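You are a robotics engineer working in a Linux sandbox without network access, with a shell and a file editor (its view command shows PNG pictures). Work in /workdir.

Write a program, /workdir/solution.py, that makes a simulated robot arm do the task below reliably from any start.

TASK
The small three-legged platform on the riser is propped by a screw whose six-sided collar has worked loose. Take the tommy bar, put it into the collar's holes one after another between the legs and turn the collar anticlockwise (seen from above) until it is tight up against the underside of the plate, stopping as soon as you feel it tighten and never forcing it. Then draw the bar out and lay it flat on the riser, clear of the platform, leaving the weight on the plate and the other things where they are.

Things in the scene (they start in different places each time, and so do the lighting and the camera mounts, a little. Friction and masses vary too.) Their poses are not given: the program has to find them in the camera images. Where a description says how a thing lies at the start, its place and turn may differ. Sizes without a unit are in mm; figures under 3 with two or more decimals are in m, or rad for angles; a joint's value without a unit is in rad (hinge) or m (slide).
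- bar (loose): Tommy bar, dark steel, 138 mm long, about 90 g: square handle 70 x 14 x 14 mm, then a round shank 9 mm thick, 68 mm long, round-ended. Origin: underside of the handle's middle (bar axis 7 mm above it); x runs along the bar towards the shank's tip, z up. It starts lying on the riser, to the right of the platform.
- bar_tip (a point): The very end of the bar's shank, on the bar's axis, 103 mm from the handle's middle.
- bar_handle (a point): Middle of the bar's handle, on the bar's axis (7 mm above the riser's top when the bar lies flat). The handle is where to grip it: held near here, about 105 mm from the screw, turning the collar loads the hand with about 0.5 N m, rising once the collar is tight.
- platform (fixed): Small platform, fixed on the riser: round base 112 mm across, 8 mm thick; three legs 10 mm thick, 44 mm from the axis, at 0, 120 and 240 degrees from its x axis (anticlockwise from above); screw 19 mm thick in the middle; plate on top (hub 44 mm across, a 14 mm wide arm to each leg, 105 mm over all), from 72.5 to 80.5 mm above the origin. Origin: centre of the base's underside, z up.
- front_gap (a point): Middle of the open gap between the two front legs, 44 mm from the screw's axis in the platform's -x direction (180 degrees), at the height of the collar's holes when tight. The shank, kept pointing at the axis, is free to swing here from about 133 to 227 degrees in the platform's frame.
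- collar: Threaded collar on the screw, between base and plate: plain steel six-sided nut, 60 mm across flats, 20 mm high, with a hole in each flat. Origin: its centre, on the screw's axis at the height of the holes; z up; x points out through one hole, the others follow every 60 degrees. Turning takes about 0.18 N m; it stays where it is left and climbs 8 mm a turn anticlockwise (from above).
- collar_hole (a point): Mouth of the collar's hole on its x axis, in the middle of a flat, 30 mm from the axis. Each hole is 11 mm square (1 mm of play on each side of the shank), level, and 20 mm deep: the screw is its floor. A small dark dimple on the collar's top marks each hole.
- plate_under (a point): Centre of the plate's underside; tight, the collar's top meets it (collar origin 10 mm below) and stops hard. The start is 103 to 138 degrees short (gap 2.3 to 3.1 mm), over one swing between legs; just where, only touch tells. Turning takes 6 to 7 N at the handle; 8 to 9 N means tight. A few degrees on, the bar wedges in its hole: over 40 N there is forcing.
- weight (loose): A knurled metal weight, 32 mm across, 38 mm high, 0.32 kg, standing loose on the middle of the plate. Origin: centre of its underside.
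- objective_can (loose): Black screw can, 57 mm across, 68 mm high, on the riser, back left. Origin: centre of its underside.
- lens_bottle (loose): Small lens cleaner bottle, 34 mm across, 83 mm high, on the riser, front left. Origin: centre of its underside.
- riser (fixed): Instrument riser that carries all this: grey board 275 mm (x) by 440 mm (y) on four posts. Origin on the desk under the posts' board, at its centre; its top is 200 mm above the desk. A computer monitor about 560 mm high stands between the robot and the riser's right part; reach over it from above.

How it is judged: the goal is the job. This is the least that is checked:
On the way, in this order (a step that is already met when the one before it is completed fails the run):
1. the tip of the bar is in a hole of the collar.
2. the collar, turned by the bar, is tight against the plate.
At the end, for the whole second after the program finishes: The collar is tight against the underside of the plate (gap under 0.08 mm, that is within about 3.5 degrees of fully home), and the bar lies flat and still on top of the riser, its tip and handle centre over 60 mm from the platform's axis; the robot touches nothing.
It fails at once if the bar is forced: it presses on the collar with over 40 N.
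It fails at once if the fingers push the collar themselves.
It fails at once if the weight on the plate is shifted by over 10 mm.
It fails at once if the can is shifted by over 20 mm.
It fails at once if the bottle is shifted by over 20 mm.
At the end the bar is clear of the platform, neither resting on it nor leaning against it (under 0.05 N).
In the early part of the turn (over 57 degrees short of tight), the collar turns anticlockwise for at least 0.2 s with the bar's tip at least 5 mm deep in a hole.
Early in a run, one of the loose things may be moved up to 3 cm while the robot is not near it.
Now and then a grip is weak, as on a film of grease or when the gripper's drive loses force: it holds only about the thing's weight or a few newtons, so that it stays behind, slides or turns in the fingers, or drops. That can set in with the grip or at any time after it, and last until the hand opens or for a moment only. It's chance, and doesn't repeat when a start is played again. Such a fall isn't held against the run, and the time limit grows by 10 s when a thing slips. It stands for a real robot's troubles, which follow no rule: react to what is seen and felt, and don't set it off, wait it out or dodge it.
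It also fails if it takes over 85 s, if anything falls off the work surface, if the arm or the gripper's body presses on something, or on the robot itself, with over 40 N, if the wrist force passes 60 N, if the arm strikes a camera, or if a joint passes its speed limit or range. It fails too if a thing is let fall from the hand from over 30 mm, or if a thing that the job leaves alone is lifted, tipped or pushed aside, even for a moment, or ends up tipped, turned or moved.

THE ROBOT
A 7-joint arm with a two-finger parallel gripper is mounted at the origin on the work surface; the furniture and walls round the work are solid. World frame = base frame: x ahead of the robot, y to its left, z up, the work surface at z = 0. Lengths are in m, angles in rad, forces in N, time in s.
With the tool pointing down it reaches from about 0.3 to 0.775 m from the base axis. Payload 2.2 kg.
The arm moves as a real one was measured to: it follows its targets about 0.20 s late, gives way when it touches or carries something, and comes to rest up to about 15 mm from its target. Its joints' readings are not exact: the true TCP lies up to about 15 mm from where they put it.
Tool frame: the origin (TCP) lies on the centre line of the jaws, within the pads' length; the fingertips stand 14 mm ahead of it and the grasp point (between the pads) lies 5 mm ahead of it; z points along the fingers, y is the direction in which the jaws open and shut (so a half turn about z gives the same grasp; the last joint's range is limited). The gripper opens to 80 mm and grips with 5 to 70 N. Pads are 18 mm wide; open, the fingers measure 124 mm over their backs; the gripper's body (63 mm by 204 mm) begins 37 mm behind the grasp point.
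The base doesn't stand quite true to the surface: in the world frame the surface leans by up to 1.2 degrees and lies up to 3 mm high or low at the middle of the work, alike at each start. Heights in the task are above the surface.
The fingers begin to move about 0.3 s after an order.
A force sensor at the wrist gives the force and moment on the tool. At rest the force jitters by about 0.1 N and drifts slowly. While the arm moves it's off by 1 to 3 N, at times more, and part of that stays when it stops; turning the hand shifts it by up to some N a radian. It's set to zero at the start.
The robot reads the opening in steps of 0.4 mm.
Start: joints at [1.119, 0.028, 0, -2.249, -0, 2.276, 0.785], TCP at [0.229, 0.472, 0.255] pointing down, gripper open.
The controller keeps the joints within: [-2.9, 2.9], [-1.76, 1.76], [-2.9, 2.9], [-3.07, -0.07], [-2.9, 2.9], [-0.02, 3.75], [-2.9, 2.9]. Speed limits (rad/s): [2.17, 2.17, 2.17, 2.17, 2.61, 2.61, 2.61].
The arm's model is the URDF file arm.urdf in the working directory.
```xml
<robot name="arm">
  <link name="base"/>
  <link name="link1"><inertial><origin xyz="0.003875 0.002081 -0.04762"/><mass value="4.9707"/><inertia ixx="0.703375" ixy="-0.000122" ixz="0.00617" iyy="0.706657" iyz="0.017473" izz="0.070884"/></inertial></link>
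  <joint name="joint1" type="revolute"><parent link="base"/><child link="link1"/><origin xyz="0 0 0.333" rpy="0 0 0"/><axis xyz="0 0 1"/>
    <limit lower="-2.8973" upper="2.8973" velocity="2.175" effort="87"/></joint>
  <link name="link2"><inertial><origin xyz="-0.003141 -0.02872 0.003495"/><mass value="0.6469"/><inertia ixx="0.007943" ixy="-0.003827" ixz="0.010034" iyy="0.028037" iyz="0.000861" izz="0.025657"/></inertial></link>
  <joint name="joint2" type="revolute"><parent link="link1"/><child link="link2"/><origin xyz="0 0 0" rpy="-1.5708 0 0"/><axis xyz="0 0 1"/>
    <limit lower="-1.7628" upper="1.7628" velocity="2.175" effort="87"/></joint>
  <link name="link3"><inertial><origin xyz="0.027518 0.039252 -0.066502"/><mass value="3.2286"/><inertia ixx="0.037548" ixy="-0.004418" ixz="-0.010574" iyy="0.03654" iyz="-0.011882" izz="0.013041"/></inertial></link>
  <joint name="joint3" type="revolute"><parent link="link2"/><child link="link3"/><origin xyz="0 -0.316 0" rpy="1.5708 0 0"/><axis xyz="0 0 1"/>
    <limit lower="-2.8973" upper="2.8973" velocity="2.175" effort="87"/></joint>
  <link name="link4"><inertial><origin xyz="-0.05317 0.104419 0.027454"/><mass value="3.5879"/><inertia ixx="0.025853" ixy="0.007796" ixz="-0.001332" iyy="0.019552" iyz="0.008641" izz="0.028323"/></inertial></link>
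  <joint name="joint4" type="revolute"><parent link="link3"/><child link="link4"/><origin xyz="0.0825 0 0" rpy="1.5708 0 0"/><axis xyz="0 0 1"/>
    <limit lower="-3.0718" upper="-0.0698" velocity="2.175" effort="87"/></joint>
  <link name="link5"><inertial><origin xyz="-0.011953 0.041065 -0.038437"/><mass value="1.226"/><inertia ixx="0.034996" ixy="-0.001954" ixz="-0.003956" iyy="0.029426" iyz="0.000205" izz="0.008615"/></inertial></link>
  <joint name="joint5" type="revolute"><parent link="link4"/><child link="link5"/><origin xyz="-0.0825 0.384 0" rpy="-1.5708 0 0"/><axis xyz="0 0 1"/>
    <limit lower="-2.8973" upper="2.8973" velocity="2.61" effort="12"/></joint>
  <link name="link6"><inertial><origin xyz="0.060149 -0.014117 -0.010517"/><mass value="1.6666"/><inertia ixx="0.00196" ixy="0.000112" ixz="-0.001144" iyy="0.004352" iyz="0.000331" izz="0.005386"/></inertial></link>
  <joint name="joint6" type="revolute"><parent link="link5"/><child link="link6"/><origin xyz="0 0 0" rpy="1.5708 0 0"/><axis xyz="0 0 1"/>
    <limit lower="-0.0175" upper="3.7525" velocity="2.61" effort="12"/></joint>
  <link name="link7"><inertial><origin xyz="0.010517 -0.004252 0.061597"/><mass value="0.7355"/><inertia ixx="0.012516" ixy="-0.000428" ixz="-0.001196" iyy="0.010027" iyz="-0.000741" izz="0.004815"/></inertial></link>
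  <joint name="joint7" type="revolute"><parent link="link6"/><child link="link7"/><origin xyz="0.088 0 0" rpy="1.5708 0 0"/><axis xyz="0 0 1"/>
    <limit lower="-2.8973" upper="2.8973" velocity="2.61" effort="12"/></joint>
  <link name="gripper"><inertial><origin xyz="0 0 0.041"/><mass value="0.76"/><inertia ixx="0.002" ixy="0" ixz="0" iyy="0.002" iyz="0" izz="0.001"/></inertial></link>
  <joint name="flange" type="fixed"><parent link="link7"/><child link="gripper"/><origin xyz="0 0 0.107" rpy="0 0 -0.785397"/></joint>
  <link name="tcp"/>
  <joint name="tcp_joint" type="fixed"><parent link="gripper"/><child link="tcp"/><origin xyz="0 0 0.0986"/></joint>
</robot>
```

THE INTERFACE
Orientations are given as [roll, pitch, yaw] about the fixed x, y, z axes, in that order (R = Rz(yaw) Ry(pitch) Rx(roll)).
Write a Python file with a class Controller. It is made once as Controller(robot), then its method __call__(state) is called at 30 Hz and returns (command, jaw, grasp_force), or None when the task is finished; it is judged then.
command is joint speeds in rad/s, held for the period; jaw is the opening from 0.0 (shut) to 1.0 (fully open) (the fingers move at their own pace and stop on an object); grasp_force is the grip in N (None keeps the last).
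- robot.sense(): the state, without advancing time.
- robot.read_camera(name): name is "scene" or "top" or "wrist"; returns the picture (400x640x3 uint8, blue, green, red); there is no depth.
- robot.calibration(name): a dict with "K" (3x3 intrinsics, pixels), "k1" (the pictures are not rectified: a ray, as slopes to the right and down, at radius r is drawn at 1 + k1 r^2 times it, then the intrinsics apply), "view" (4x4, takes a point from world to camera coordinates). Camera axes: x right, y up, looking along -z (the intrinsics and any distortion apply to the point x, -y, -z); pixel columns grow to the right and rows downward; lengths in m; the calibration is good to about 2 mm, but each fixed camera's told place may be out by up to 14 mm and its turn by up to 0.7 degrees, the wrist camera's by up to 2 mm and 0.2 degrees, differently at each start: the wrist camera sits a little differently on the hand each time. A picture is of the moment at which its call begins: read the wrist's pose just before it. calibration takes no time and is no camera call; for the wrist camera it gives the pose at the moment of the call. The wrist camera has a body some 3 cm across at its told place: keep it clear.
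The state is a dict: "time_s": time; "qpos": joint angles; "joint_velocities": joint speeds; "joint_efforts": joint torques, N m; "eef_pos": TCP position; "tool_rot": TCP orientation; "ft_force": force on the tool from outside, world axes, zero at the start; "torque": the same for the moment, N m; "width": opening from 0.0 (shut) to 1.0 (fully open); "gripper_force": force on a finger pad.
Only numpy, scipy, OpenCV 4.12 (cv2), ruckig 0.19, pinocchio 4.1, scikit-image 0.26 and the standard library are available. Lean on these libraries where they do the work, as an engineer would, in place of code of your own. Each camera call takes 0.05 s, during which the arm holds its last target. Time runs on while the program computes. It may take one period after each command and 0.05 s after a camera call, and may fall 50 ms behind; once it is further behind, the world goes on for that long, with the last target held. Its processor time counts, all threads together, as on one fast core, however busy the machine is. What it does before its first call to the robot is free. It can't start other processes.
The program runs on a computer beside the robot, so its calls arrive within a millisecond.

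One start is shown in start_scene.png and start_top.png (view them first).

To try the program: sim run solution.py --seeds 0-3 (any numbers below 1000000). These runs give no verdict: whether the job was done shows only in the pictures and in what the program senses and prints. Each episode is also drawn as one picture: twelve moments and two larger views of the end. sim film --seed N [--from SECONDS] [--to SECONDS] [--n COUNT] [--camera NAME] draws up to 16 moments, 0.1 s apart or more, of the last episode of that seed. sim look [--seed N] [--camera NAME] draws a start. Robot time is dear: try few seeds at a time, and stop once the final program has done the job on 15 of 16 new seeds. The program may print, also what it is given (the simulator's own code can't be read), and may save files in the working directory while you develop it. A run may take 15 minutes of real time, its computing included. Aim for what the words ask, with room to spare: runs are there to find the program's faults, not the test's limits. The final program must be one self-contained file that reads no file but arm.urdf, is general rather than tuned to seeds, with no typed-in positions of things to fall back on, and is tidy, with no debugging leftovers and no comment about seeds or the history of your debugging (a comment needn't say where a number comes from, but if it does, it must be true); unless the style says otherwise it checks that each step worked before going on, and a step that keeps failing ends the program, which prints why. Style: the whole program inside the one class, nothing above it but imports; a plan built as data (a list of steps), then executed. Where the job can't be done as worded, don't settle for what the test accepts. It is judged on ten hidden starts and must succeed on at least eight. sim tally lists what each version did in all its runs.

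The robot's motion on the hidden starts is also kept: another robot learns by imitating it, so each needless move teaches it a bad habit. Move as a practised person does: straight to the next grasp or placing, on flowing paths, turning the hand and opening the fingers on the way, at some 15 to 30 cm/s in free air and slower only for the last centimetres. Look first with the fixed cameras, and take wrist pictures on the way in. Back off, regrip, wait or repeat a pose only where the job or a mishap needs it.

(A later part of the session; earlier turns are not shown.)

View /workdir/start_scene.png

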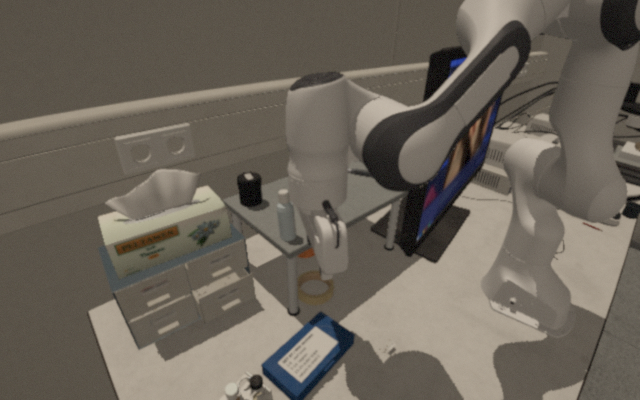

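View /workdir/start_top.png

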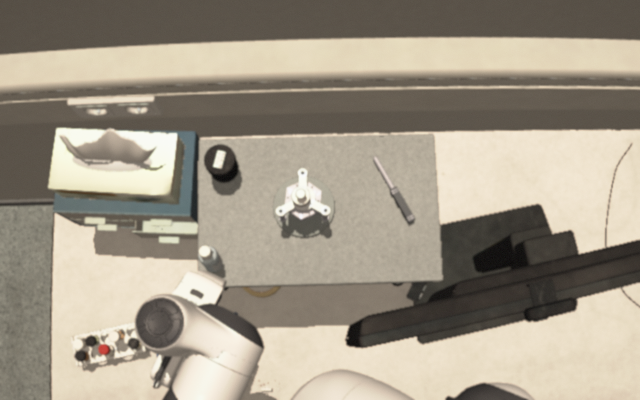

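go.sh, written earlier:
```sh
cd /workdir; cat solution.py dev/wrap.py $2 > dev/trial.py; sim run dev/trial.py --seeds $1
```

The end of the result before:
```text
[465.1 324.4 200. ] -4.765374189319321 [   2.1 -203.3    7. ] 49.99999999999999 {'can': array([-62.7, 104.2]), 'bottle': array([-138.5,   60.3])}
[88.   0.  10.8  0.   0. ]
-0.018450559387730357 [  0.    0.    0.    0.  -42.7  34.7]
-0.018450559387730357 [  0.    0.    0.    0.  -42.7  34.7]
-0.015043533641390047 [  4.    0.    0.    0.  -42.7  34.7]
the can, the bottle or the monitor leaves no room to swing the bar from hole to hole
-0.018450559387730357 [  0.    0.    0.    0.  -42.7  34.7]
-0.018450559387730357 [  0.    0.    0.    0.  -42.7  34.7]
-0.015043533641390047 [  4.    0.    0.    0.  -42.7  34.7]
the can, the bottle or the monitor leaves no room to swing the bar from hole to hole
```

```bash
cd /workdir && sh dev/go.sh 1001
```

```text
seed 1001: ran (46.63 s, 0.13 s of it while the program computed)
  peaks (forces smoothed over 0.04 s; joint_speed as a share of its limit): {'wrist_N': 13.23, 'joint_speed': 0.69}
  printed:
       see_bar 3.5 True [-44.4 -97.    7.1] 15.6 room 19
       see_bar 4.4 True [-44.2 -97.2   7.1] 15.6 room 19
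    carry: the grip has gone weak; recovering.
       see_bar 9.1 True [-52.  -98.9   7. ] 15.9 room 18
       see_bar 9.8 True [-51.9 -98.8   7.1] 15.8 room 18
    carry: the grip has gone weak; recovering.
       see_bar 14.5 True [ -60.  -101.4    7. ] 15.6 room 19
       see_bar 15.2 True [ -59.9 -101.3    7.1] 15.9 room 18
    carry: the grip has gone weak; recovering.
       see_bar 19.6 True [ -69.6 -104.1    7.1] 15.8 room 18
       see_bar 20.3 True [ -69.5 -104.1    7.1] 15.8 room 18
       see_bar 45.2 True [ -68.6 -104.1    7. ] 15.7 room 19
    Done: the collar is tight after 130 degrees and the bar is laid down.
    0.0_survey(0) 0.1_set_out(0) 3.4_reach(0) 5.4_grip(0) 6.0_carry(0) 6.3_lay_down(0) 9.0_reach(0) 10.3_grip(0) 11.1_carry(0) 11.8_lay_down(0) 14.5_reach(0) 15.8_grip(0) 16.5_carry(0) 16.9_lay_down(0) 19.6_reach(0) 20.9_grip(0) 21.6_carry(0) 23.8_insert(0) 25.0_turn(-1) 26.8_withdraw(30) 27.5_change_hole(31) 28.9_insert(31) 30.1_turn(32) 33.6_withdraw(93) 34.4_change_hole(92) 35.8_insert(92) 37.0_turn(94) 40.8_withdraw(130) 41.5_lay_down(130) 45.2_check_end(130) 45.2_check_end(130)
    shifts 11.5:0.11,0.16 22.1:0.02,0.17 22.7:0.05,0.22 23.2:0.05,-0.32 25.0:0.06,0.19 26.8:0.13,0.21 27.5:-0.21,0.12 28.6:-0.17,-0.10 30.1:-0.05,-0.16 33.6:-0.20,0.16 34.3:-0.21,0.08 35.6:-0.17,-0.10 37.0:-0.04,-0.14 40.8:-0.24,0.15 41.4:-0.24,-0.46
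    collar 2.6:0[-2.8,-4.0,-3.5] 2.8:-3[0.4,-0.4,0.5] 3.0:-3[-0.3,0.0,-0.3,-1.3] 3.2:-3[-0.5,0.3,0.1,0.3] 11.5:-3[0.5] 22.1:-3[] 22.7:-3[-0.2,-0.2,0.1] 23.2:-3[-0.4] 25.0:*-3[-0.8,-0.9] 26.8:*-26[-7.4] 27.5:*27[0.4] 28.6:27[] 30.1:*27[2.3,1.8,3.2] 33.6:*-26[-6.2,-4.7] 34.3:*30[-1.3] 35.6:28[] 37.0:*28[2.3,1.9,2.4] 40.8:*15[-8.5] 41.4:*6[0.2]
    hold [88.3 -0.2  9.8  1.1  0. ] cal [-0.6  0.1  0.2  0.2  0.2  1.3  2.2  1.  -0.1  0.3 -2.3 -0.8  0.9  1.1  0.9 -1.2 13.7  1.6  9.2 -0. ] [472.5 253.2 201.6]
    innov 2.6:3/72.6 2.8:3/2.3 3.0:3/1.0 3.2:3/0.9 11.5:1/5.0 22.1:1/0.1 22.7:2/2.5 23.2:1/2.6 25.0:2/1.0 26.8:1/2.8 27.5:1/1.2 30.1:1/0.7 33.6:1/0.8 34.3:1/0.6 37.0:1/0.3 40.8:2/1.1
    swing [  0.    0.   44.  -25.  -31.   34.2] loose {'can': array([ 34.4, 158.7]), 'bottle': array([-115.9,  182.3])} monitor [211. 213.] [ 15.1 -98.9]
    saved 33
seed 1001 drawn, picture: /workdir/pics/film_42_1001.png
1 run
```

```bash
cd /workdir && python - <<'EOF'
import pickle,cv2,numpy as np
np.set_printoptions(precision=1,suppress=True,linewidth=200)
log,pics,_=pickle.load(open('dev/runs/033.pkl','rb'))
for l in log:
    t=l['st']['time_s']
    if 5.5<t<6.9 or 11.3<t<12.2 or 16.4<t<17.2: print('%.2f w %.1f f %.1f'%(t,80*l['st']['width'],l['st']['gripper_force']),l['st']['ft_force'].round(1),(1e3*l['tip'][:3,3]).round(1),'%.0f'%(1e3*l['course']['hold'][0]))
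EOF
python -m dev.show 33 23.5 42
```

View /workdir/dev/t.png

```text
5.53 w 22.3 f 0.0 [ 0.1 -0.1  0.2] [522.  195.9 207.2] 104
5.57 w 19.0 f 0.0 [0.1 0.  0. ] [522.  195.9 207.2] 104
5.60 w 15.6 f 3.5 [ 0.7 -0.4  0.2] [522.  195.9 207.2] 104
5.63 w 13.4 f 69.7 [-0.6  1.   1.2] [522.  195.9 207.2] 104
5.67 w 13.4 f 69.6 [ 0.5 -0.2  1.1] [522.  196.  207.2] 104
5.70 w 13.8 f 5.0 [ 0.5 -0.4 -0.2] [522.  196.  207.2] 104
5.73 w 13.8 f 5.0 [ 0.2 -0.1 -0. ] [522.  196.  207.2] 104
5.77 w 13.8 f 5.0 [0.2 0.1 0.1] [522.  196.  207.2] 104
5.80 w 13.8 f 5.0 [0.2 0.  0.1] [522.  196.  207.2] 104
5.83 w 13.8 f 5.0 [ 0.2 -0.1 -0. ] [522.  196.  207.2] 104
5.87 w 13.8 f 13.0 [ 0.2 -0.1  0. ] [522.  196.  207.2] 104
5.90 w 13.8 f 17.7 [ 0.2 -0.1  0.1] [522.  196.  207.2] 104
5.93 w 13.8 f 19.3 [ 0.1 -0.1  0.1] [522.  196.  207.2] 104
5.97 w 13.8 f 19.7 [ 0.4 -0.2 -0.1] [522.  196.  207.2] 104
6.00 w 13.8 f 19.8 [ 0.3 -0.1  0.1] [522.  196.  207.2] 104
6.03 w 13.8 f 19.8 [ 0.1 -0.   0. ] [522.5 195.2 207.9] 104
6.12 w 13.8 f 19.8 [ 0.2 -0.1  0.1] [522.5 195.2 207.9] 104
6.15 w 13.8 f 19.8 [ 0.4 -0.1 -0. ] [522.5 195.2 207.9] 104
6.18 w 13.8 f 19.8 [ 0.4 -0.2 -0. ] [522.5 195.2 207.9] 104
6.22 w 13.8 f 19.8 [ 0.3 -0.2 -0.7] [522.5 195.2 207.9] 104
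6.25 w 13.8 f 19.8 [ 0.3 -0.1 -1.6] [522.6 195.2 208.2] 104
6.28 w 13.8 f 19.8 [ 0.2 -0.1 -1.9] [522.7 195.3 208.9] 104
6.32 w 13.8 f 19.8 [ 0.2 -0.1 -2.2] [522.8 195.5 210.5] 104
6.35 w 13.8 f 19.8 [ 0.4 -0.  -2.7] [522.9 195.7 212.8] 104
6.38 w 13.4 f 70.0 [ 0.4 -0.3 -2.5] [522.8 195.9 216. ] 104
6.42 w 13.4 f 70.0 [ 0.3 -0.6 -2. ] [522.8 196.1 220.1] 104
6.45 w 13.4 f 70.0 [-0.4 -0.8 -2.2] [522.7 196.2 224.9] 104
6.48 w 13.4 f 70.0 [ 0.1 -0.1 -0.4] [522.7 196.3 230.1] 104
6.52 w 13.4 f 70.0 [ 0.4 -0.8  0.3] [522.7 196.4 234.9] 104
6.55 w 13.4 f 70.0 [0.3 0.1 0.8] [522.8 196.3 238.7] 104
6.58 w 13.4 f 70.0 [ 0.6 -0.3  1. ] [522.8 196.1 241. ] 104
6.62 w 13.4 f 70.0 [ 0.1 -0.4  0.3] [522.8 195.9 242.1] 104
6.65 w 13.4 f 70.0 [-0.  -0.6 -1. ] [522.7 195.5 242.2] 104
6.68 w 13.4 f 70.0 [ 0.  -0.4 -1.4] [522.7 195.2 242.1] 104
6.72 w 13.4 f 70.0 [ 0.1 -0.1 -1. ] [522.8 195.  242.1] 104
6.75 w 13.4 f 70.0 [ 0.4 -0.1 -1.1] [522.8 194.7 241.9] 104
6.78 w 13.4 f 70.0 [ 0.5 -0.1 -1. ] [522.8 194.3 241.6] 104
6.82 w 13.4 f 70.0 [ 0.5 -0.1 -1.2] [522.8 193.8 241. ] 104
6.85 w 13.4 f 70.0 [ 0.4 -0.1 -1. ] [522.6 193.2 240.3] 104
6.88 w 13.4 f 70.0 [ 0.5  0.1 -0.8] [522.4 192.6 239.2] 104
11.33 w 13.4 f 69.8 [ 0.2 -0.6 -2.4] [514.7 193.  210. ] 96
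11.37 w 13.4 f 69.8 [ 0.6 -0.5 -2.3] [514.7 193.1 212.1] 96
11.40 w 13.4 f 69.8 [-0.  -0.2 -2.2] [514.6 193.1 215.1] 96
11.43 w 13.4 f 69.8 [-0.8 -0.3 -2.2] [514.5 193.1 219. ] 96
11.47 w 13.4 f 53.4 [-0.2  0.  -2.2] [514.5 193.2 223.9] 96
11.50 w 13.8 f 33.2 [-0.3  0.2 -1.6] [514.6 193.1 229.7] 96
11.58 w 13.8 f 28.7 [ 1.  -0.3 -2.4] [514.5 193.3 247.4] 96
11.62 w 13.8 f 28.6 [ 0.  -0.2 -0.3] [514.5 193.3 255.7] 96
11.65 w 13.8 f 28.6 [ 0.1  0.2 -0. ] [515.  193.3 264. ] 96
11.68 w 13.8 f 28.6 [ 1.1 -0.3 -1.2] [515.5 193.3 271.6] 96
11.72 w 13.8 f 28.6 [ 0.8 -0.8 -1.9] [515.6 193.  278.8] 96
11.75 w 13.8 f 28.6 [ 1.4 -0.9 -1.6] [515.3 192.9 286.3] 96
11.78 w 13.8 f 28.6 [ 0.6 -1.3 -1.1] [515.1 192.5 293.5] 96
11.82 w 13.8 f 28.6 [ 0.9 -1.3 -1.2] [514.6 192.2 300.5] 96
11.85 w 13.8 f 28.6 [ 0.4 -0.2 -0.9] [513.9 192.1 307.2] 96
11.88 w 13.8 f 28.6 [ 1.2 -0.8  0.3] [512.9 192.3 313.4] 96
11.92 w 13.8 f 28.6 [-0.3 -0.1  0.8] [511.5 192.8 319. ] 96
11.95 w 13.8 f 28.6 [-0.3  0.3  1. ] [510.2 193.7 324. ] 96
11.98 w 13.8 f 28.6 [-0.6  0.9  1.5] [509.1 194.5 328. ] 96
12.02 w 13.8 f 28.6 [-0.4  1.4  1.2] [508.4 195.  330.5] 96
12.05 w 13.8 f 28.6 [-0.8  0.6  1.2] [508.  195.3 331.4] 96
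12.08 w 13.8 f 28.6 [ 0.  -0.2 -0.4] [507.9 195.2 331.1] 96
12.12 w 13.8 f 28.6 [ 0.3  0.1 -0.8] [507.8 194.7 330.2] 96
12.15 w 13.8 f 28.6 [ 0.1 -0.1 -0.6] [507.8 194.1 329. ] 96
12.18 w 13.8 f 28.6 [ 0.2 -0.4 -0.5] [507.7 193.5 327.3] 96
16.42 w 14.1 f 9.0 [-0.3 -0.1 -0.4] [507.2 191.1 207.7] 88
16.45 w 13.4 f 69.9 [ 0.3 -0.4  0.2] [507.1 191.1 207.7] 88
16.48 w 13.4 f 69.9 [ 0.3 -0.2  0.2] [507.1 191.1 207.7] 88
16.52 w 13.4 f 69.9 [ 0.3 -0.2  0.2] [507.7 190.5 207.9] 88
16.60 w 13.4 f 42.4 [ 0.3 -0.1  0.5] [507.7 190.5 207.9] 88
16.63 w 13.8 f 29.1 [ 0.2 -0.1  0.5] [507.7 190.5 207.9] 88
16.67 w 13.8 f 26.6 [ 0.2 -0.1  0.5] [507.7 190.5 207.9] 88
16.70 w 13.8 f 26.0 [ 0.4 -0.1  0.3] [507.7 190.5 207.9] 88
16.73 w 13.8 f 25.8 [ 0.2 -0.2 -1.8] [507.8 190.5 208. ] 88
16.77 w 13.8 f 25.8 [ 0.5 -0.1 -2.4] [507.9 190.5 208.6] 88
16.80 w 13.8 f 25.8 [ 0.6 -0.1 -2.9] [507.9 190.6 209.9] 88
16.83 w 13.8 f 25.8 [ 0.1  0.3 -3. ] [507.9 190.7 212.1] 88
16.87 w 13.8 f 25.8 [ 0.2 -0.3 -3.1] [507.9 190.8 215.1] 88
16.90 w 13.8 f 25.8 [ 0.3 -0.6 -3.2] [507.8 190.8 219.1] 88
16.93 w 13.8 f 25.8 [ 0.1 -0.2 -2.8] [507.8 190.9 224. ] 88
16.97 w 13.8 f 25.8 [ 0.6 -0.2 -1.9] [507.7 191.  229.8] 88
17.00 w 13.8 f 25.8 [-0.  -0.3 -0.9] [507.7 191.1 236.3] 88
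17.03 w 13.8 f 25.8 [-0.3 -0.5 -0.2] [507.8 191.1 242.9] 88
17.07 w 13.8 f 25.8 [-0.6  0.3  1.5] [507.9 191.1 249. ] 88
17.10 w 13.8 f 25.8 [0.6 0.5 1.6] [508.  191.  253.7] 88
17.13 w 13.8 f 25.8 [0.3 0.2 1.9] [508.1 190.7 256.6] 88
17.17 w 13.8 f 25.8 [0.1 0.1 0.5] [508.2 190.4 257.8] 88
```

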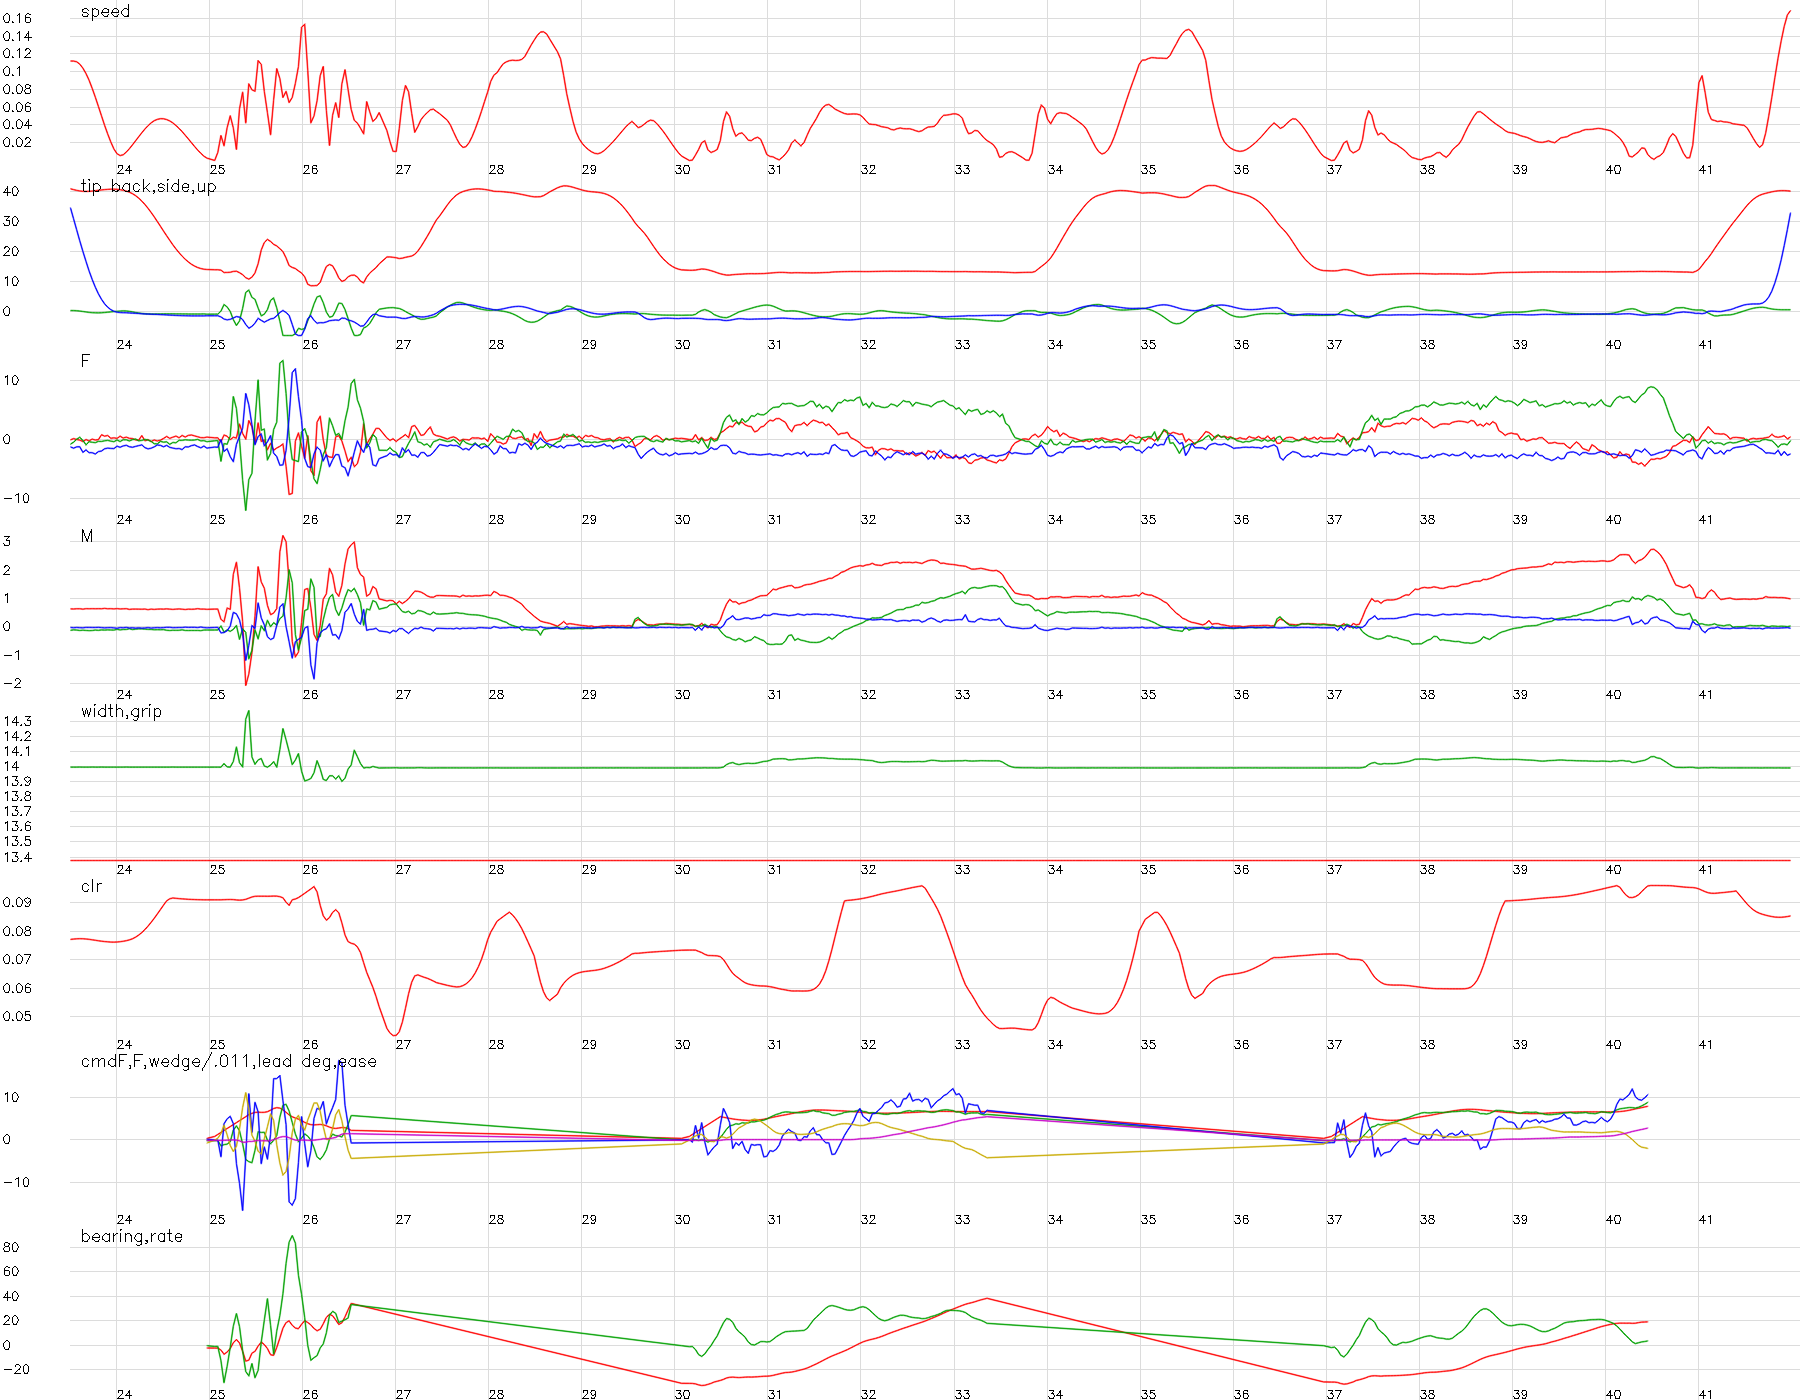

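```bash
cd /workdir && python - <<'EOF'
import pickle,cv2,numpy as np,glob
np.set_printoptions(precision=2,suppress=True,linewidth=200)
log,pics,_=pickle.load(open('dev/runs/033.pkl','rb'))
for l in log:
    t=l['st']['time_s']
    if 24.8<t<25.7:
        T=l['turn'];d=l['axis']-l['tip'][:3,3];ax=l['tip'][:3,0]
        print('%.2f'%t,'head %.2f'%np.degrees(l['course']['heading']),T and 'bear %.1f F %.1f'%(np.degrees(T[1]),T[3]),'side %.1f'%(1e3*(d[0]*ax[1]-d[1]*ax[0])),l['cmd'],l['st']['ft_force'].round(1))
print()
for n in range(7,34):
    try: log,pics,_=pickle.load(open('dev/runs/%03d.pkl'%n,'rb'))
    except: continue
    o=[];seg=[]
    for l in log:
        if l['step']=='_turn' and l['turn']: seg.append(l)
        elif seg:
            h=np.array([s['course']['heading'] for s in seg]);W=np.array([s['turn'][5] for s in seg]);cmd=np.array([s['cmd'] for s in seg])
            o.append('[h0 %.0f wedge %.2f..%.2f jerk %.2f]'%(np.degrees(h[0]),W.min(),W.max(),np.abs(np.diff(cmd,axis=0))[3:].max() if len(seg)>5 else 0));lean=seg[0]['course']['lean'];seg=[]
    if o: print(n,'lean %.0f'%np.degrees(lean),*o)
EOF
```

```text
24.83 head -3.48 None side -0.8 [-0.01 -0.    0.   -0.    0.    0.   -0.01] [ 0.6 -0.1 -0.9]
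24.87 head -3.48 None side -0.8 [-0.02 -0.    0.    0.    0.   -0.   -0.01] [ 0.5  0.  -1.2]
24.90 head -3.48 None side -0.8 [-0.03  0.    0.    0.01  0.   -0.   -0.01] [ 0.3 -0.2 -1.4]
24.93 head -3.48 None side -0.8 [-0.04  0.    0.    0.02  0.   -0.   -0.01] [ 0.3 -0.2 -1.1]
24.97 head -2.54 bear -1.9 F 0.5 side -0.9 [ 2.   -1.68  1.57  1.02 -2.    1.27 -0.97] [ 0.4 -0.3 -1.4]
25.05 head -1.91 bear -2.0 F 0.9 side -0.9 [-1.82  2.   -1.46 -1.14 -0.34 -0.72  0.17] [ 0.3 -0.2 -1.3]
25.08 head -1.47 bear -2.0 F 1.4 side -0.9 [ 0.81 -0.36  0.67  0.31 -1.12  0.57 -0.51] [ 0.3 -0.2 -1.3]
25.12 head -1.93 bear -3.5 F 1.9 side 0.1 [-2.    1.57 -1.98 -1.09  2.   -2.    1.25] [-0.4 -3.7  0. ]
25.15 head -3.37 bear -6.9 F 2.3 side 2.3 [-0.43  0.18 -0.79 -1.24  2.   -0.95  1.64] [ 0.8 -0.7 -2. ]
25.18 head -3.99 bear -5.3 F 2.8 side 1.5 [ 2.   -2.    2.    1.46  0.1   1.07  0.2 ] [ 0.6 -0.8 -1.6]
25.22 head -3.45 bear -2.2 F 3.3 side -0.0 [ 1.44 -1.88  1.39  1.56 -2.    1.58 -1.85] [ 0.   0.6 -2.9]
25.25 head -0.31 bear 2.3 F 3.7 side -2.7 [ 2.   -1.01  1.63  1.08 -2.    2.   -2.  ] [ 0.4  7.3 -3.7]
25.28 head 3.64 bear 5.0 F 4.2 side -4.6 [ 1.17  0.04  1.25 -2.   -2.    2.   -2.  ] [ 0.3  5.2 -0.8]
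25.32 head 4.89 bear 2.2 F 4.7 side -3.2 [-2.    2.   -2.   -1.51 -2.   -0.58 -1.1 ] [2.6 0.  0.5]
25.35 head 3.12 bear -4.6 F 5.1 side 1.0 [-2.  2. -2.  2.  2. -2.  2.] [ 1.  -6.8  1.9]
25.38 head -1.27 bear -12.6 F 5.6 side 6.4 [-2.    1.45 -2.   -2.    2.   -2.    2.  ] [  0.1 -12.    7.8]
25.42 head -4.46 bear -11.9 F 6.1 side 7.1 [ 2.   -2.    0.92 -2.    2.   -1.91  2.  ] [ 3.2 -6.8  5.9]
25.45 head -4.88 bear -6.1 F 6.4 side 4.7 [ 1.51 -2.    0.93  2.    1.31  1.    1.29] [ 2.2 -5.7  2.5]
25.48 head -4.87 bear -4.7 F 6.6 side 4.1 [-2.   -0.1  -0.69  0.6  -0.01 -0.58 -1.58] [-0.7  3.1 -0.9]
25.52 head -2.94 bear -0.3 F 6.7 side 1.2 [ 1.77 -1.27  1.93  2.   -2.    1.96 -1.85] [ 2.8 10.1  0.5]
25.55 head -0.24 bear 3.0 F 6.6 side -1.4 [ 0.2   0.12  0.73 -1.16 -2.    1.69 -2.  ] [-0.3  1.6  0.9]
25.58 head 1.29 bear 0.9 F 6.6 side -0.9 [-2.    2.   -2.   -1.24 -0.84 -0.54 -0.53] [-0.1  1.8 -1.1]
25.62 head 0.86 bear -2.4 F 6.8 side 0.6 [-2.    2.   -1.52  0.75  2.   -2.    2.  ] [-1.7 -3.5 -0.4]
25.65 head -1.15 bear -7.4 F 7.1 side 3.7 [-2.    0.67 -0.93 -1.28  2.   -2.    2.  ] [-0.6 -2.4  0.7]
25.68 head -3.19 bear -7.9 F 7.5 side 4.5 [ 2.   -2.    1.   -0.9   2.    0.44  2.  ] [-1.8  1.7 -2.3]

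7 lean 0 [h0 -17 wedge -0.01..0.11 jerk 1.96]
8 lean 0 [h0 -17 wedge -0.01..0.09 jerk 2.27] [h0 -5 wedge -0.03..0.10 jerk 2.90] [h0 -11 wedge -0.04..0.05 jerk 2.71]
9 lean 0 [h0 11 wedge -0.06..0.05 jerk 3.68]
10 lean 0 [h0 11 wedge -0.01..0.10 jerk 1.87]
11 lean 0 [h0 11 wedge -0.02..0.07 jerk 1.89] [h0 -28 wedge -0.03..0.09 jerk 1.64] [h0 -28 wedge -0.05..0.05 jerk 2.36]
12 lean 35 [h0 -26 wedge -0.02..0.10 jerk 1.83] [h0 -22 wedge -0.05..0.06 jerk 2.81]
13 lean 35 [h0 -8 wedge -0.11..0.08 jerk 2.82] [h0 -28 wedge -0.04..0.12 jerk 1.97] [h0 28 wedge -0.09..0.13 jerk 3.20] [h0 31 wedge -0.05..0.02 jerk 2.66] [h0 -27 wedge -0.05..0.09 jerk 1.89]
14 lean 0 [h0 5 wedge -0.03..0.10 jerk 2.86] [h0 -19 wedge -0.03..0.09 jerk 2.11] [h0 -18 wedge -0.05..0.05 jerk 1.81]
15 lean 35 [h0 -22 wedge -0.03..0.11 jerk 2.23] [h0 -31 wedge -0.04..0.07 jerk 2.60]
16 lean 44 [h0 -8 wedge -0.10..0.11 jerk 2.71] [h0 -28 wedge -0.06..0.10 jerk 2.25] [h0 -30 wedge -0.07..0.12 jerk 3.39]
17 lean 15 [h0 -19 wedge -0.03..0.09 jerk 2.75] [h0 33 wedge 0.00..0.10 jerk 3.07] [h0 -25 wedge -0.05..0.11 jerk 3.47] [h0 33 wedge -0.02..0.11 jerk 2.96] [h0 35 wedge 0.01..0.09 jerk 3.25]
18 lean 26 [h0 3 wedge -0.04..0.04 jerk 0.71] [h0 -42 wedge -0.07..0.08 jerk 1.24] [h0 -44 wedge -0.08..0.07 jerk 1.73] [h0 -45 wedge -0.04..0.01 jerk 1.68]
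19 lean 44 [h0 -7 wedge -0.02..0.11 jerk 2.27] [h0 -28 wedge -0.06..0.14 jerk 1.29]
20 lean 26 [h0 -31 wedge -0.04..0.05 jerk 2.76] [h0 -9 wedge -0.04..0.08 jerk 1.40] [h0 -44 wedge -0.07..0.05 jerk 1.85] [h0 -7 wedge -0.05..0.03 jerk 2.66] [h0 -45 wedge -0.06..0.06 jerk 2.62]
21 lean 15 [h0 -27 wedge -0.03..0.05 jerk 1.86] [h0 -32 wedge -0.05..0.05 jerk 1.81]
22 lean 15 [h0 -34 wedge -0.06..0.08 jerk 2.07] [h0 -27 wedge -0.02..0.07 jerk 1.66] [h0 -28 wedge -0.03..0.05 jerk 2.93]
24 lean 15 [h0 -33 wedge -0.04..0.07 jerk 2.65] [h0 -24 wedge -0.05..0.07 jerk 1.99]
25 lean 0 [h0 16 wedge -0.03..0.09 jerk 1.54] [h0 -6 wedge -0.03..0.05 jerk 1.90] [h0 -6 wedge -0.04..0.07 jerk 1.66]
26 lean 26 [h0 25 wedge -0.02..0.05 jerk 1.87] [h0 -26 wedge -0.06..0.10 jerk 1.61] [h0 -25 wedge -0.08..0.08 jerk 1.44]
27 lean 0 [h0 0 wedge -0.05..0.06 jerk 1.63] [h0 -14 wedge -0.04..0.08 jerk 1.86] [h0 -14 wedge -0.04..0.06 jerk 1.53]
29 lean 18 [h0 4 wedge -0.03..0.05 jerk 2.19] [h0 -21 wedge -0.03..0.05 jerk 1.77] [h0 -21 wedge -0.04..0.04 jerk 3.23]
30 lean 0 [h0 28 wedge -0.05..0.06 jerk 2.23] [h0 -20 wedge -0.05..0.04 jerk 1.35] [h0 -22 wedge -0.05..0.03 jerk 1.70]
31 lean 18 [h0 -16 wedge -0.03..0.06 jerk 1.40] [h0 -17 wedge -0.04..0.04 jerk 1.69] [h0 -17 wedge -0.02..0.05 jerk 1.46]
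32 lean 35 [h0 1 wedge -0.06..0.08 jerk 2.30] [h0 -30 wedge -0.05..0.09 jerk 2.32] [h0 -32 wedge -0.02..0.04 jerk 2.01]
33 lean 44 [h0 -3 wedge -0.18..0.21 jerk 4.00] [h0 -32 wedge -0.04..0.13 jerk 2.64] [h0 -30 wedge -0.04..0.13 jerk 2.74]
```

```bash
cd /workdir && wc -l dev/arm.py dev/tune.py dev/fake.py dev/t1.py dev/t2.py dev/u.py; cat dev/arm.py; cat dev/tune.py | head -70; cat dev/fake.py
```

```text
   24 dev/arm.py
   34 dev/tune.py
   42 dev/fake.py
   23 dev/t1.py
    8 dev/t2.py
   26 dev/u.py
  157 total
from dev.col import *
class Arm:
    Kq=np.array([40,30,50,25,35,25,10.]);Dq=np.array([4.9,8.2,5.8,5.8,3.5,2.25,1.2]);Kx=np.repeat([400,15.],3);Dx=np.repeat([36,2.],3)
    def __init__(s,q,fr=1.):
        s.q=q.copy();s.v=np.zeros(7);s.c=[q.copy()]*18;s.f=fr*np.array([.75,.85,.83,.78,1.15,.62,.41]);s.D=m.createData();s.ext=None;s.b=np.array([.5,0,-.6,.25,.13,0,.03])
    def step(s,v,n=8):
        h=1/240
        for i in range(n):
            s.c=s.c[1:]+[s.c[-1]+v*h];e=s.c[0]-s.q
            J=pin.computeFrameJacobian(m,s.D,s.q,F,pin.LOCAL_WORLD_ALIGNED).copy();Jf=J.copy();Jf[:3]+=np.cross(J[3:].T,[0,0,.0986]).T
            M=pin.crba(m,s.D,s.q);M=np.triu(M)+np.triu(M,1).T+np.diag([.15,.15,.06,.06,.05,.02,.03])
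            B=np.diag(s.Dq)+Jf.T*s.Dx@Jf;tau=-s.b+s.Kq*e+Jf.T@(s.Kx*(Jf@e))
            if s.ext: pin.framesForwardKinematics(m,s.D,s.q);tau=tau+J.T@s.ext(s.D.oMf[F])
            A=M+h*B;b=M@s.v+h*tau;x=s.v.copy()
            for it in range(12):
                for j in range(7):
                    r=b[j]-A[j]@x+A[j,j]*x[j];x[j]=np.sign(r)*max(abs(r)-h*s.f[j],0)/A[j,j]
            s.v=x;s.q=s.q+h*x
if __name__=='__main__':
    log,pics=pickle.load(open('dev/ex1.pkl','rb'));a=Arm(log[0][0]['qpos']);E=[];last=a.q.copy()
    for l,n in zip(log,log[1:]):
        a.step((l[1]-last)*30);last=l[1];a.step(np.zeros(7),int(round((n[0]['time_s']-l[0]['time_s'])*240))-8)
        pin.framesForwardKinematics(m,D,a.q);E.append(np.r_[a.q-n[0]['qpos'],D.oMf[F].translation-n[0]['eef_pos']])
    print(np.std(E,0),np.std(E[100:],0))
from dev.arm import *
from multiprocessing import Pool
def ik(T,q):
    for i in range(3):
        J=pin.computeFrameJacobian(m,D,q,F,pin.LOCAL_WORLD_ALIGNED);pin.framesForwardKinematics(m,D,q);C=D.oMf[F]
        e=np.r_[T[0]-C.translation,pin.log3(T[1]@C.rotation.T)];d=np.r_[-1.3-q[0],-1.55-q[1],np.zeros(5)]*.5;Jw=J/np.array([1,3]+[1e-3]*5)
        q=q+d+Jw.T@np.linalg.solve(Jw@J.T,e-J@d)
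    return q
def pose(x):
    R=Ro.from_euler('ZX',[x[1],x[2]]).as_matrix()@np.diag([1,-1,-1]);return np.array([.48,.26,.26+x[3]])+R@[-x[0]-.088,0,-.008],R
def tip(q): pin.framesForwardKinematics(m,D,q);return D.oMf[F].act(np.array([.088,0,.008]))

def run1(a,fr,seed):
    ff,kp,ki,lam,eps,dyn=a
    x0=np.array([0,0.,0,.09]);S=[(0,1,[.04,-.5,0,0]),(.3,1.2,[0,0,0,-.09]),(1.8,1,[-.025,0,0,0]),(3,2,[0,1,-.3,0]),(5.2,.7,[.025,0,0,0]),(5.7,1.3,[0,-1.05,.3,0]),(7.3,1,[-.025,0,0,0])]
    q=np.array([-1.3,-1.55,1.2,-2.3,1.4,1.3,0])
    for i in range(9):q=ik(pose(x0),q)
    A=Arm(q,fr);A.f*=1+.1*np.random.default_rng(seed).normal(size=7);c=q.copy();H=[q]*9;z=np.zeros(7);I=np.zeros(7);E=[];C=[]
    for k in range(-45,270):
        x=x0+sum(np.array(d)*(lambda u:u**3*(10-15*u+6*u*u))(np.clip((k/30-t)/T,0,1)) for t,T,d in S)
        q=ik(pose(x),q);H=[q]+H[:-1];v=(H[0]-H[2])*15;ac=(H[0]-2*H[1]+H[2])*900
        ref=H[4] if dyn else H[6];e=ref-A.q
        J=pin.computeFrameJacobian(m,D,q,F,pin.LOCAL_WORLD_ALIGNED).copy();J[:3]+=np.cross(J[3:].T,[0,0,.0986]).T;K=np.diag(A.Kq)+J.T*A.Kx@J
        I+=ki*(K@e)/30
        w=v+lam*e
        z=np.clip(z+w/30/eps,-1,1) if eps<.0009 else z+.5*(np.tanh(w/eps)-z)
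        tau=ff*z*np.array([.75,.85,.83,.78,1.15,.62,.41])+I
        if dyn: tau=tau+(np.diag(A.Dq)+J.T*A.Dx@J)@v+(pin.crba(m,D,q)+.05*np.eye(7))@ac
        cn=(H[1] if dyn else q)+kp*e+np.linalg.solve(K,tau);E.append(tip(A.q)-tip(ref));A.step((cn-c)*30);c=cn
    E=np.array(E[45:])*1e3;n=np.linalg.norm(E,axis=1);return np.array([n[58:75].max(),n[223:240].max(),n[-1],np.sqrt((n**2).mean()),n.max()])
def run(a): return a,np.array([run1(a,fr,i) for i,fr in enumerate((.85,1,1.2))]).mean(0).round(1)
if __name__=='__main__':
    L=[(.85,kp,ki,lam,eps,dyn) for dyn in (0,1) for kp,ki in ((0,1),(0,2.5),(.5,2)) for lam,eps in ((0,.0005),(3,.0005),(3,.005),(3,.02))]
    for r in Pool(4).map(run,L):print(*r)
# dry run on the offline arm model, replaying seed 0's top picture, to catch coding errors
from dev.arm import *
import sys
from solution import Controller
pr=pickle.load(open(glob.glob('dev/probe_*.pkl')[0],'rb'))
def fk(q): pin.framesForwardKinematics(m,D,q);return D.oMf[F].homogeneous.copy()
W=np.zeros(6);col=[.2,0,0]
class R:
    def __init__(s): s.a=Arm(pr['st']['qpos']);s.t=0;s.X=pr['wrist'][1]['view']@fk(s.a.q);s.w=1
    def sense(s):
        T=fk(s.a.q);return dict(time_s=s.t,qpos=s.a.q.copy(),joint_velocities=s.a.v.copy(),eef_pos=T[:3,3],tool_rot=pin.rpy.matrixToRpy(T[:3,:3]),ft_force=W[:3].copy(),torque=W[3:].copy(),width=max(s.w,.175),gripper_force=70.*(s.w==0))
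    def calibration(s,n):
        c=dict(pr[n][1])
        if n=='wrist': c['view']=s.X@np.linalg.inv(fk(s.a.q))
        return c
    def read_camera(s,n): s.a.step(np.zeros(7),12);s.t+=.05;return pr[n][0]
class C(Controller):
    def _calibrate(s,v): s.sightings.append(0);s.dimples=[col[0]];return None
    def _find_dimples(s,v): return np.array([col[0]])
    def _see_bar(s,v,n=None): return True
    def _find_stripes(s,*a): return np.zeros(3)
r=R();c=C(r);L=[]
def ext(T):
    W[:]=0;col[1]=0
    if getattr(c,'grip_width',None) is None: return W
    tip=T.act(np.array([.088,float(sys.argv[1])*1e-3,.0108]));ax=T.rotation[:,0];d=(c.axis-tip)
    if abs(d[2]+.061)>.01 or np.hypot(*d[:2])>.026: return W
    for it in range(30):
        h=col[0]+np.round((np.arctan2(ax[1],ax[0])-col[0])/1.0472)*1.0472;n=np.array([np.sin(h),-np.cos(h),0]);tq=0;W[:]=0;col[1]=0
        for P in (tip-.0045*ax,tip+ax*(d[:2]@ax[:2]-.03)):
            e=(P-c.axis)@n;f=(1.5e4)*(e-np.clip(e,-.001,.001));tq+=f*np.hypot(*(P-c.axis)[:2]);W[:]+=np.r_[-f*n,np.cross(P-T.translation,-f*n)];col[1]+=abs(f)
        if tq<.195 or col[0]>.2+2.1: break
        col[0]+=(tq-.19)/20
    return W
r.a.ext=ext
while r.t<40:
    o=c(r.sense())
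    if o is None: break
    r.a.step(o[0]);r.t+=1/30;r.w=o[1];L.append((r.t,fk(r.a.q)[:3,3],r.a.v.copy(),o[0],o[0],clr(r.a.q).min(),[col[1],*((*c.dbg_turn[3:5],c.dbg_turn[5]/.011) if getattr(c,'dbg_turn',0) else (0,0,0))],np.degrees([(col[0]+.6)%1.0472-.6,*(c.dbg_turn[1:3] if getattr(c,'dbg_turn',0) else (0,0))])))
g=lambda i:np.array([l[i] for l in L])
plot(g(0),[('p',g(1)),('speed',np.linalg.norm(np.gradient(g(1),g(0),axis=0),axis=1)),('v',g(2)),('cmd',g(3)),('err',g(4)),('clr',g(5)),('F',g(6)),('ang',g(7))],H=180)
print(c.lean,c.first_heading,c.last_heading,c.home)
```

```bash
cd /workdir && cat > dev/swing.py <<'EOF'
# one insertion, swing and withdrawal on the offline arm and collar model
from dev.arm import *
import sys
from collections import deque
from multiprocessing import Pool
def fk(q): pin.framesForwardKinematics(m,D,q);return D.oMf[F].homogeneous.copy()
def one(a):
    file,lean,h0,side,tight,fr,plotit=a
    g={};exec(open(file).read(),g);Base=g['Controller']
    class C(Base):
        def _check_hold(s): yield from s._tick(lead=.035);A.step(np.zeros(7),12);T[0]+=.05
        def _latest(s): return {}
        def _plan(s,*a): return deque([s.wait,s._insert,s._turn,s._withdraw,s.wait])
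        def wait(s): yield from s._until(s.now+.6)
    c=C(None);c.top_axis=np.array([.472,.253,.2]);c.cal=np.r_[np.zeros(15),c.top_axis,0,0];c.lean,c.lean_from=np.radians([lean,-25]);h0=np.radians(h0)
    c.first_heading,c.last_heading=np.radians([-31,34]);c.turned=1.6 if tight else 0;c.efforts=[6.5]*30 if tight else []
    c.goal=dict(c._at_hole(h0,.04),hold=c._hold_at(.015),elbow=1.,arm=np.zeros(9));q=c.posture
    for _ in range(8): q=c._solve(c._pose(c.goal),q,c.SHOULDER_OUT)
    A=Arm(q,fr);T=[0.];c.shoulder_start=q[:2];c.target=q;c.history=deque([(-1/30,q)],8);c.period=1/30;c.trim=A.b.copy()
    W=np.zeros(6);col=[h0,0];rng=np.random.default_rng(0);stop=h0+np.radians(tight or 999)
    def ext(X):
        W[:]=0;col[1]=0;tip=X.act(np.array([.088,0,.0108]));ax=X.rotation[:,0];tip=tip+side*1e-3*np.array([-ax[1],ax[0],0]);d=c.axis-tip
        if np.hypot(*d[:2])>.026: return W
        for it in range(30):
            h=col[0];n=np.array([np.sin(h),-np.cos(h),0]);tq=0;W[:]=0;col[1]=0
            for P in (tip-.0045*ax,tip+ax*(d[:2]@ax[:2]-.03)):
                e=(P-c.axis)@n;f=1.2e4*(e-np.clip(e,-.001,.001));tq+=f*np.hypot(*(P-c.axis)[:2]);W[:]+=np.r_[-f*n,np.cross(P-X.translation,-f*n)];col[1]+=abs(f)
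            if abs(tq)<.195 or (col[0]>stop and tq>0): break
            col[0]+=(tq-np.sign(tq)*.19)/20
        return W
    A.ext=ext;L=[]
    while T[0]<12:
        X=fk(A.q);R=X[:3,:3]
        st=dict(time_s=T[0],qpos=A.q.copy(),joint_velocities=A.v.copy(),eef_pos=X[:3,3],tool_rot=pin.rpy.matrixToRpy(R),ft_force=W[:3]+.25*rng.normal(size=3),torque=W[3:]+np.cross(R@c.HAND_MOMENT,[0,0,-1])+.01*rng.normal(size=3),width=.175,gripper_force=70.)
        o=c(st)
        if o is None: break
        A.step(o[0]);T[0]+=1/30;L.append((T[0],o[0],col[1],np.degrees(col[0]),np.linalg.norm(W[:3]),A.v.copy()))
    G=lambda i:np.array([l[i] for l in L])
    if plotit: plot(G(0),[('cmd',G(1)),('v',G(5)),('hole F, wrist F',np.c_[G(2),G(4)]),('collar',G(3))],H=220)
    return G(2).max(),G(4).max(),np.sqrt((np.diff(G(1),axis=0)**2).mean()),np.degrees(col[0]-(stop if tight else c.last_heading)),c.tight==bool(tight),T[0]
if __name__=='__main__':
    np.set_printoptions(precision=2,suppress=True,linewidth=200)
    if len(sys.argv)>2: print(one((sys.argv[1],*map(float,sys.argv[2:7]),True)));sys.exit()
    S=[(lean,h0,side,tight,fr) for lean in (0,26,44) for h0,tight in ((-30,0),(-3,0),(10,0),(-30,28),(-30,3),(-30,55)) for side,fr in ((-.8,.85),(.8,1.15),(0,1))]
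    R=np.array(Pool(8).map(one,[(sys.argv[1],*s,False) for s in S]),float).reshape(-1,3,6)
    for s,r in zip(S[::3],R): print(s[0],s[1],s[3],'hole',r[:,0].round(0),'wrist',r[:,1].round(1),'rough %.2f'%r[:,2].max(),'end',r[:,3].round(1),'ok',r[:,4].min(),'t %.1f'%r[:,5].mean())
EOF
nproc; cp solution.py dev/v21.py; time python -m dev.swing dev/v21.py
```

```text
4
turn: the collar sticks before it can be tight; recovering.
turn: the collar sticks before it can be tight; recovering.
turn: the collar sticks before it can be tight; recovering.
turn: the collar sticks before it can be tight; recovering.
turn: the collar sticks before it can be tight; recovering.
turn: the collar sticks before it can be tight; recovering.
0 -30 0 hole [8. 7. 7.] wrist [7.8 6.9 7. ] rough 0.36 end [4.6 1.3 2.5] ok 1.0 t 6.3
0 -3 0 hole [8. 8. 7.] wrist [7.9 8.  7.2] rough 0.32 end [4.8 2.8 2.3] ok 1.0 t 5.5
0 10 0 hole [8. 7. 7.] wrist [7.9 7.  7.2] rough 0.25 end [5.1 0.9 2.9] ok 1.0 t 5.1
0 -30 28 hole [12. 11. 11.] wrist [11.8 10.8 11. ] rough 0.37 end [0. 0. 0.] ok 1.0 t 5.8
0 -30 3 hole [15. 10. 11.] wrist [15.1 10.  10.8] rough 0.42 end [0. 0. 0.] ok 0.0 t 7.1
0 -30 55 hole [10. 10. 10.] wrist [10.5 10.1 10.3] rough 0.34 end [0.  0.  0.1] ok 1.0 t 6.9
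26 -30 0 hole [8. 7. 7.] wrist [7.7 7.2 7.2] rough 0.37 end [4.4 2.  2.5] ok 1.0 t 6.4
26 -3 0 hole [8. 8. 7.] wrist [8.  7.6 7.3] rough 0.48 end [4.5 1.5 2.3] ok 1.0 t 5.5
26 10 0 hole [8. 9. 8.] wrist [8.1 8.9 8.2] rough 0.39 end [4.8 1.2 2.9] ok 1.0 t 5.1
26 -30 28 hole [11. 10. 11.] wrist [11.1 10.2 10.7] rough 0.39 end [0. 0. 0.] ok 1.0 t 6.0
26 -30 3 hole [15. 10. 11.] wrist [14.7  9.9 11.1] rough 0.41 end [0. 0. 0.] ok 0.0 t 7.1
26 -30 55 hole [10. 10. 10.] wrist [10.4  9.7  9.8] rough 0.34 end [0.1 0.  0. ] ok 1.0 t 7.2
44 -30 0 hole [8. 9. 7.] wrist [7.8 9.1 7.1] rough 0.43 end [4.7 1.2 2.6] ok 1.0 t 6.4
44 -3 0 hole [ 8.  9. 21.] wrist [ 8.3  8.7 12.5] rough 0.75 end [4.8 1.7 2.4] ok 1.0 t 5.8
44 10 0 hole [8. 8. 8.] wrist [8.2 8.2 8. ] rough 0.65 end [5.2 1.1 3.4] ok 1.0 t 5.2
44 -30 28 hole [11. 10. 11.] wrist [11.2 10.  11.4] rough 0.48 end [0.1 0.  0. ] ok 1.0 t 6.0
44 -30 3 hole [15. 10. 10.] wrist [14.6 10.2 10.5] rough 0.42 end [0. 0. 0.] ok 0.0 t 7.1
44 -30 55 hole [10. 10. 10.] wrist [10.5  9.9 10.1] rough 0.40 end [0.1 0.  0. ] ok 1.0 t 7.3

real	0m11.967s
user	0m42.153s
sys	0m0.528s
```

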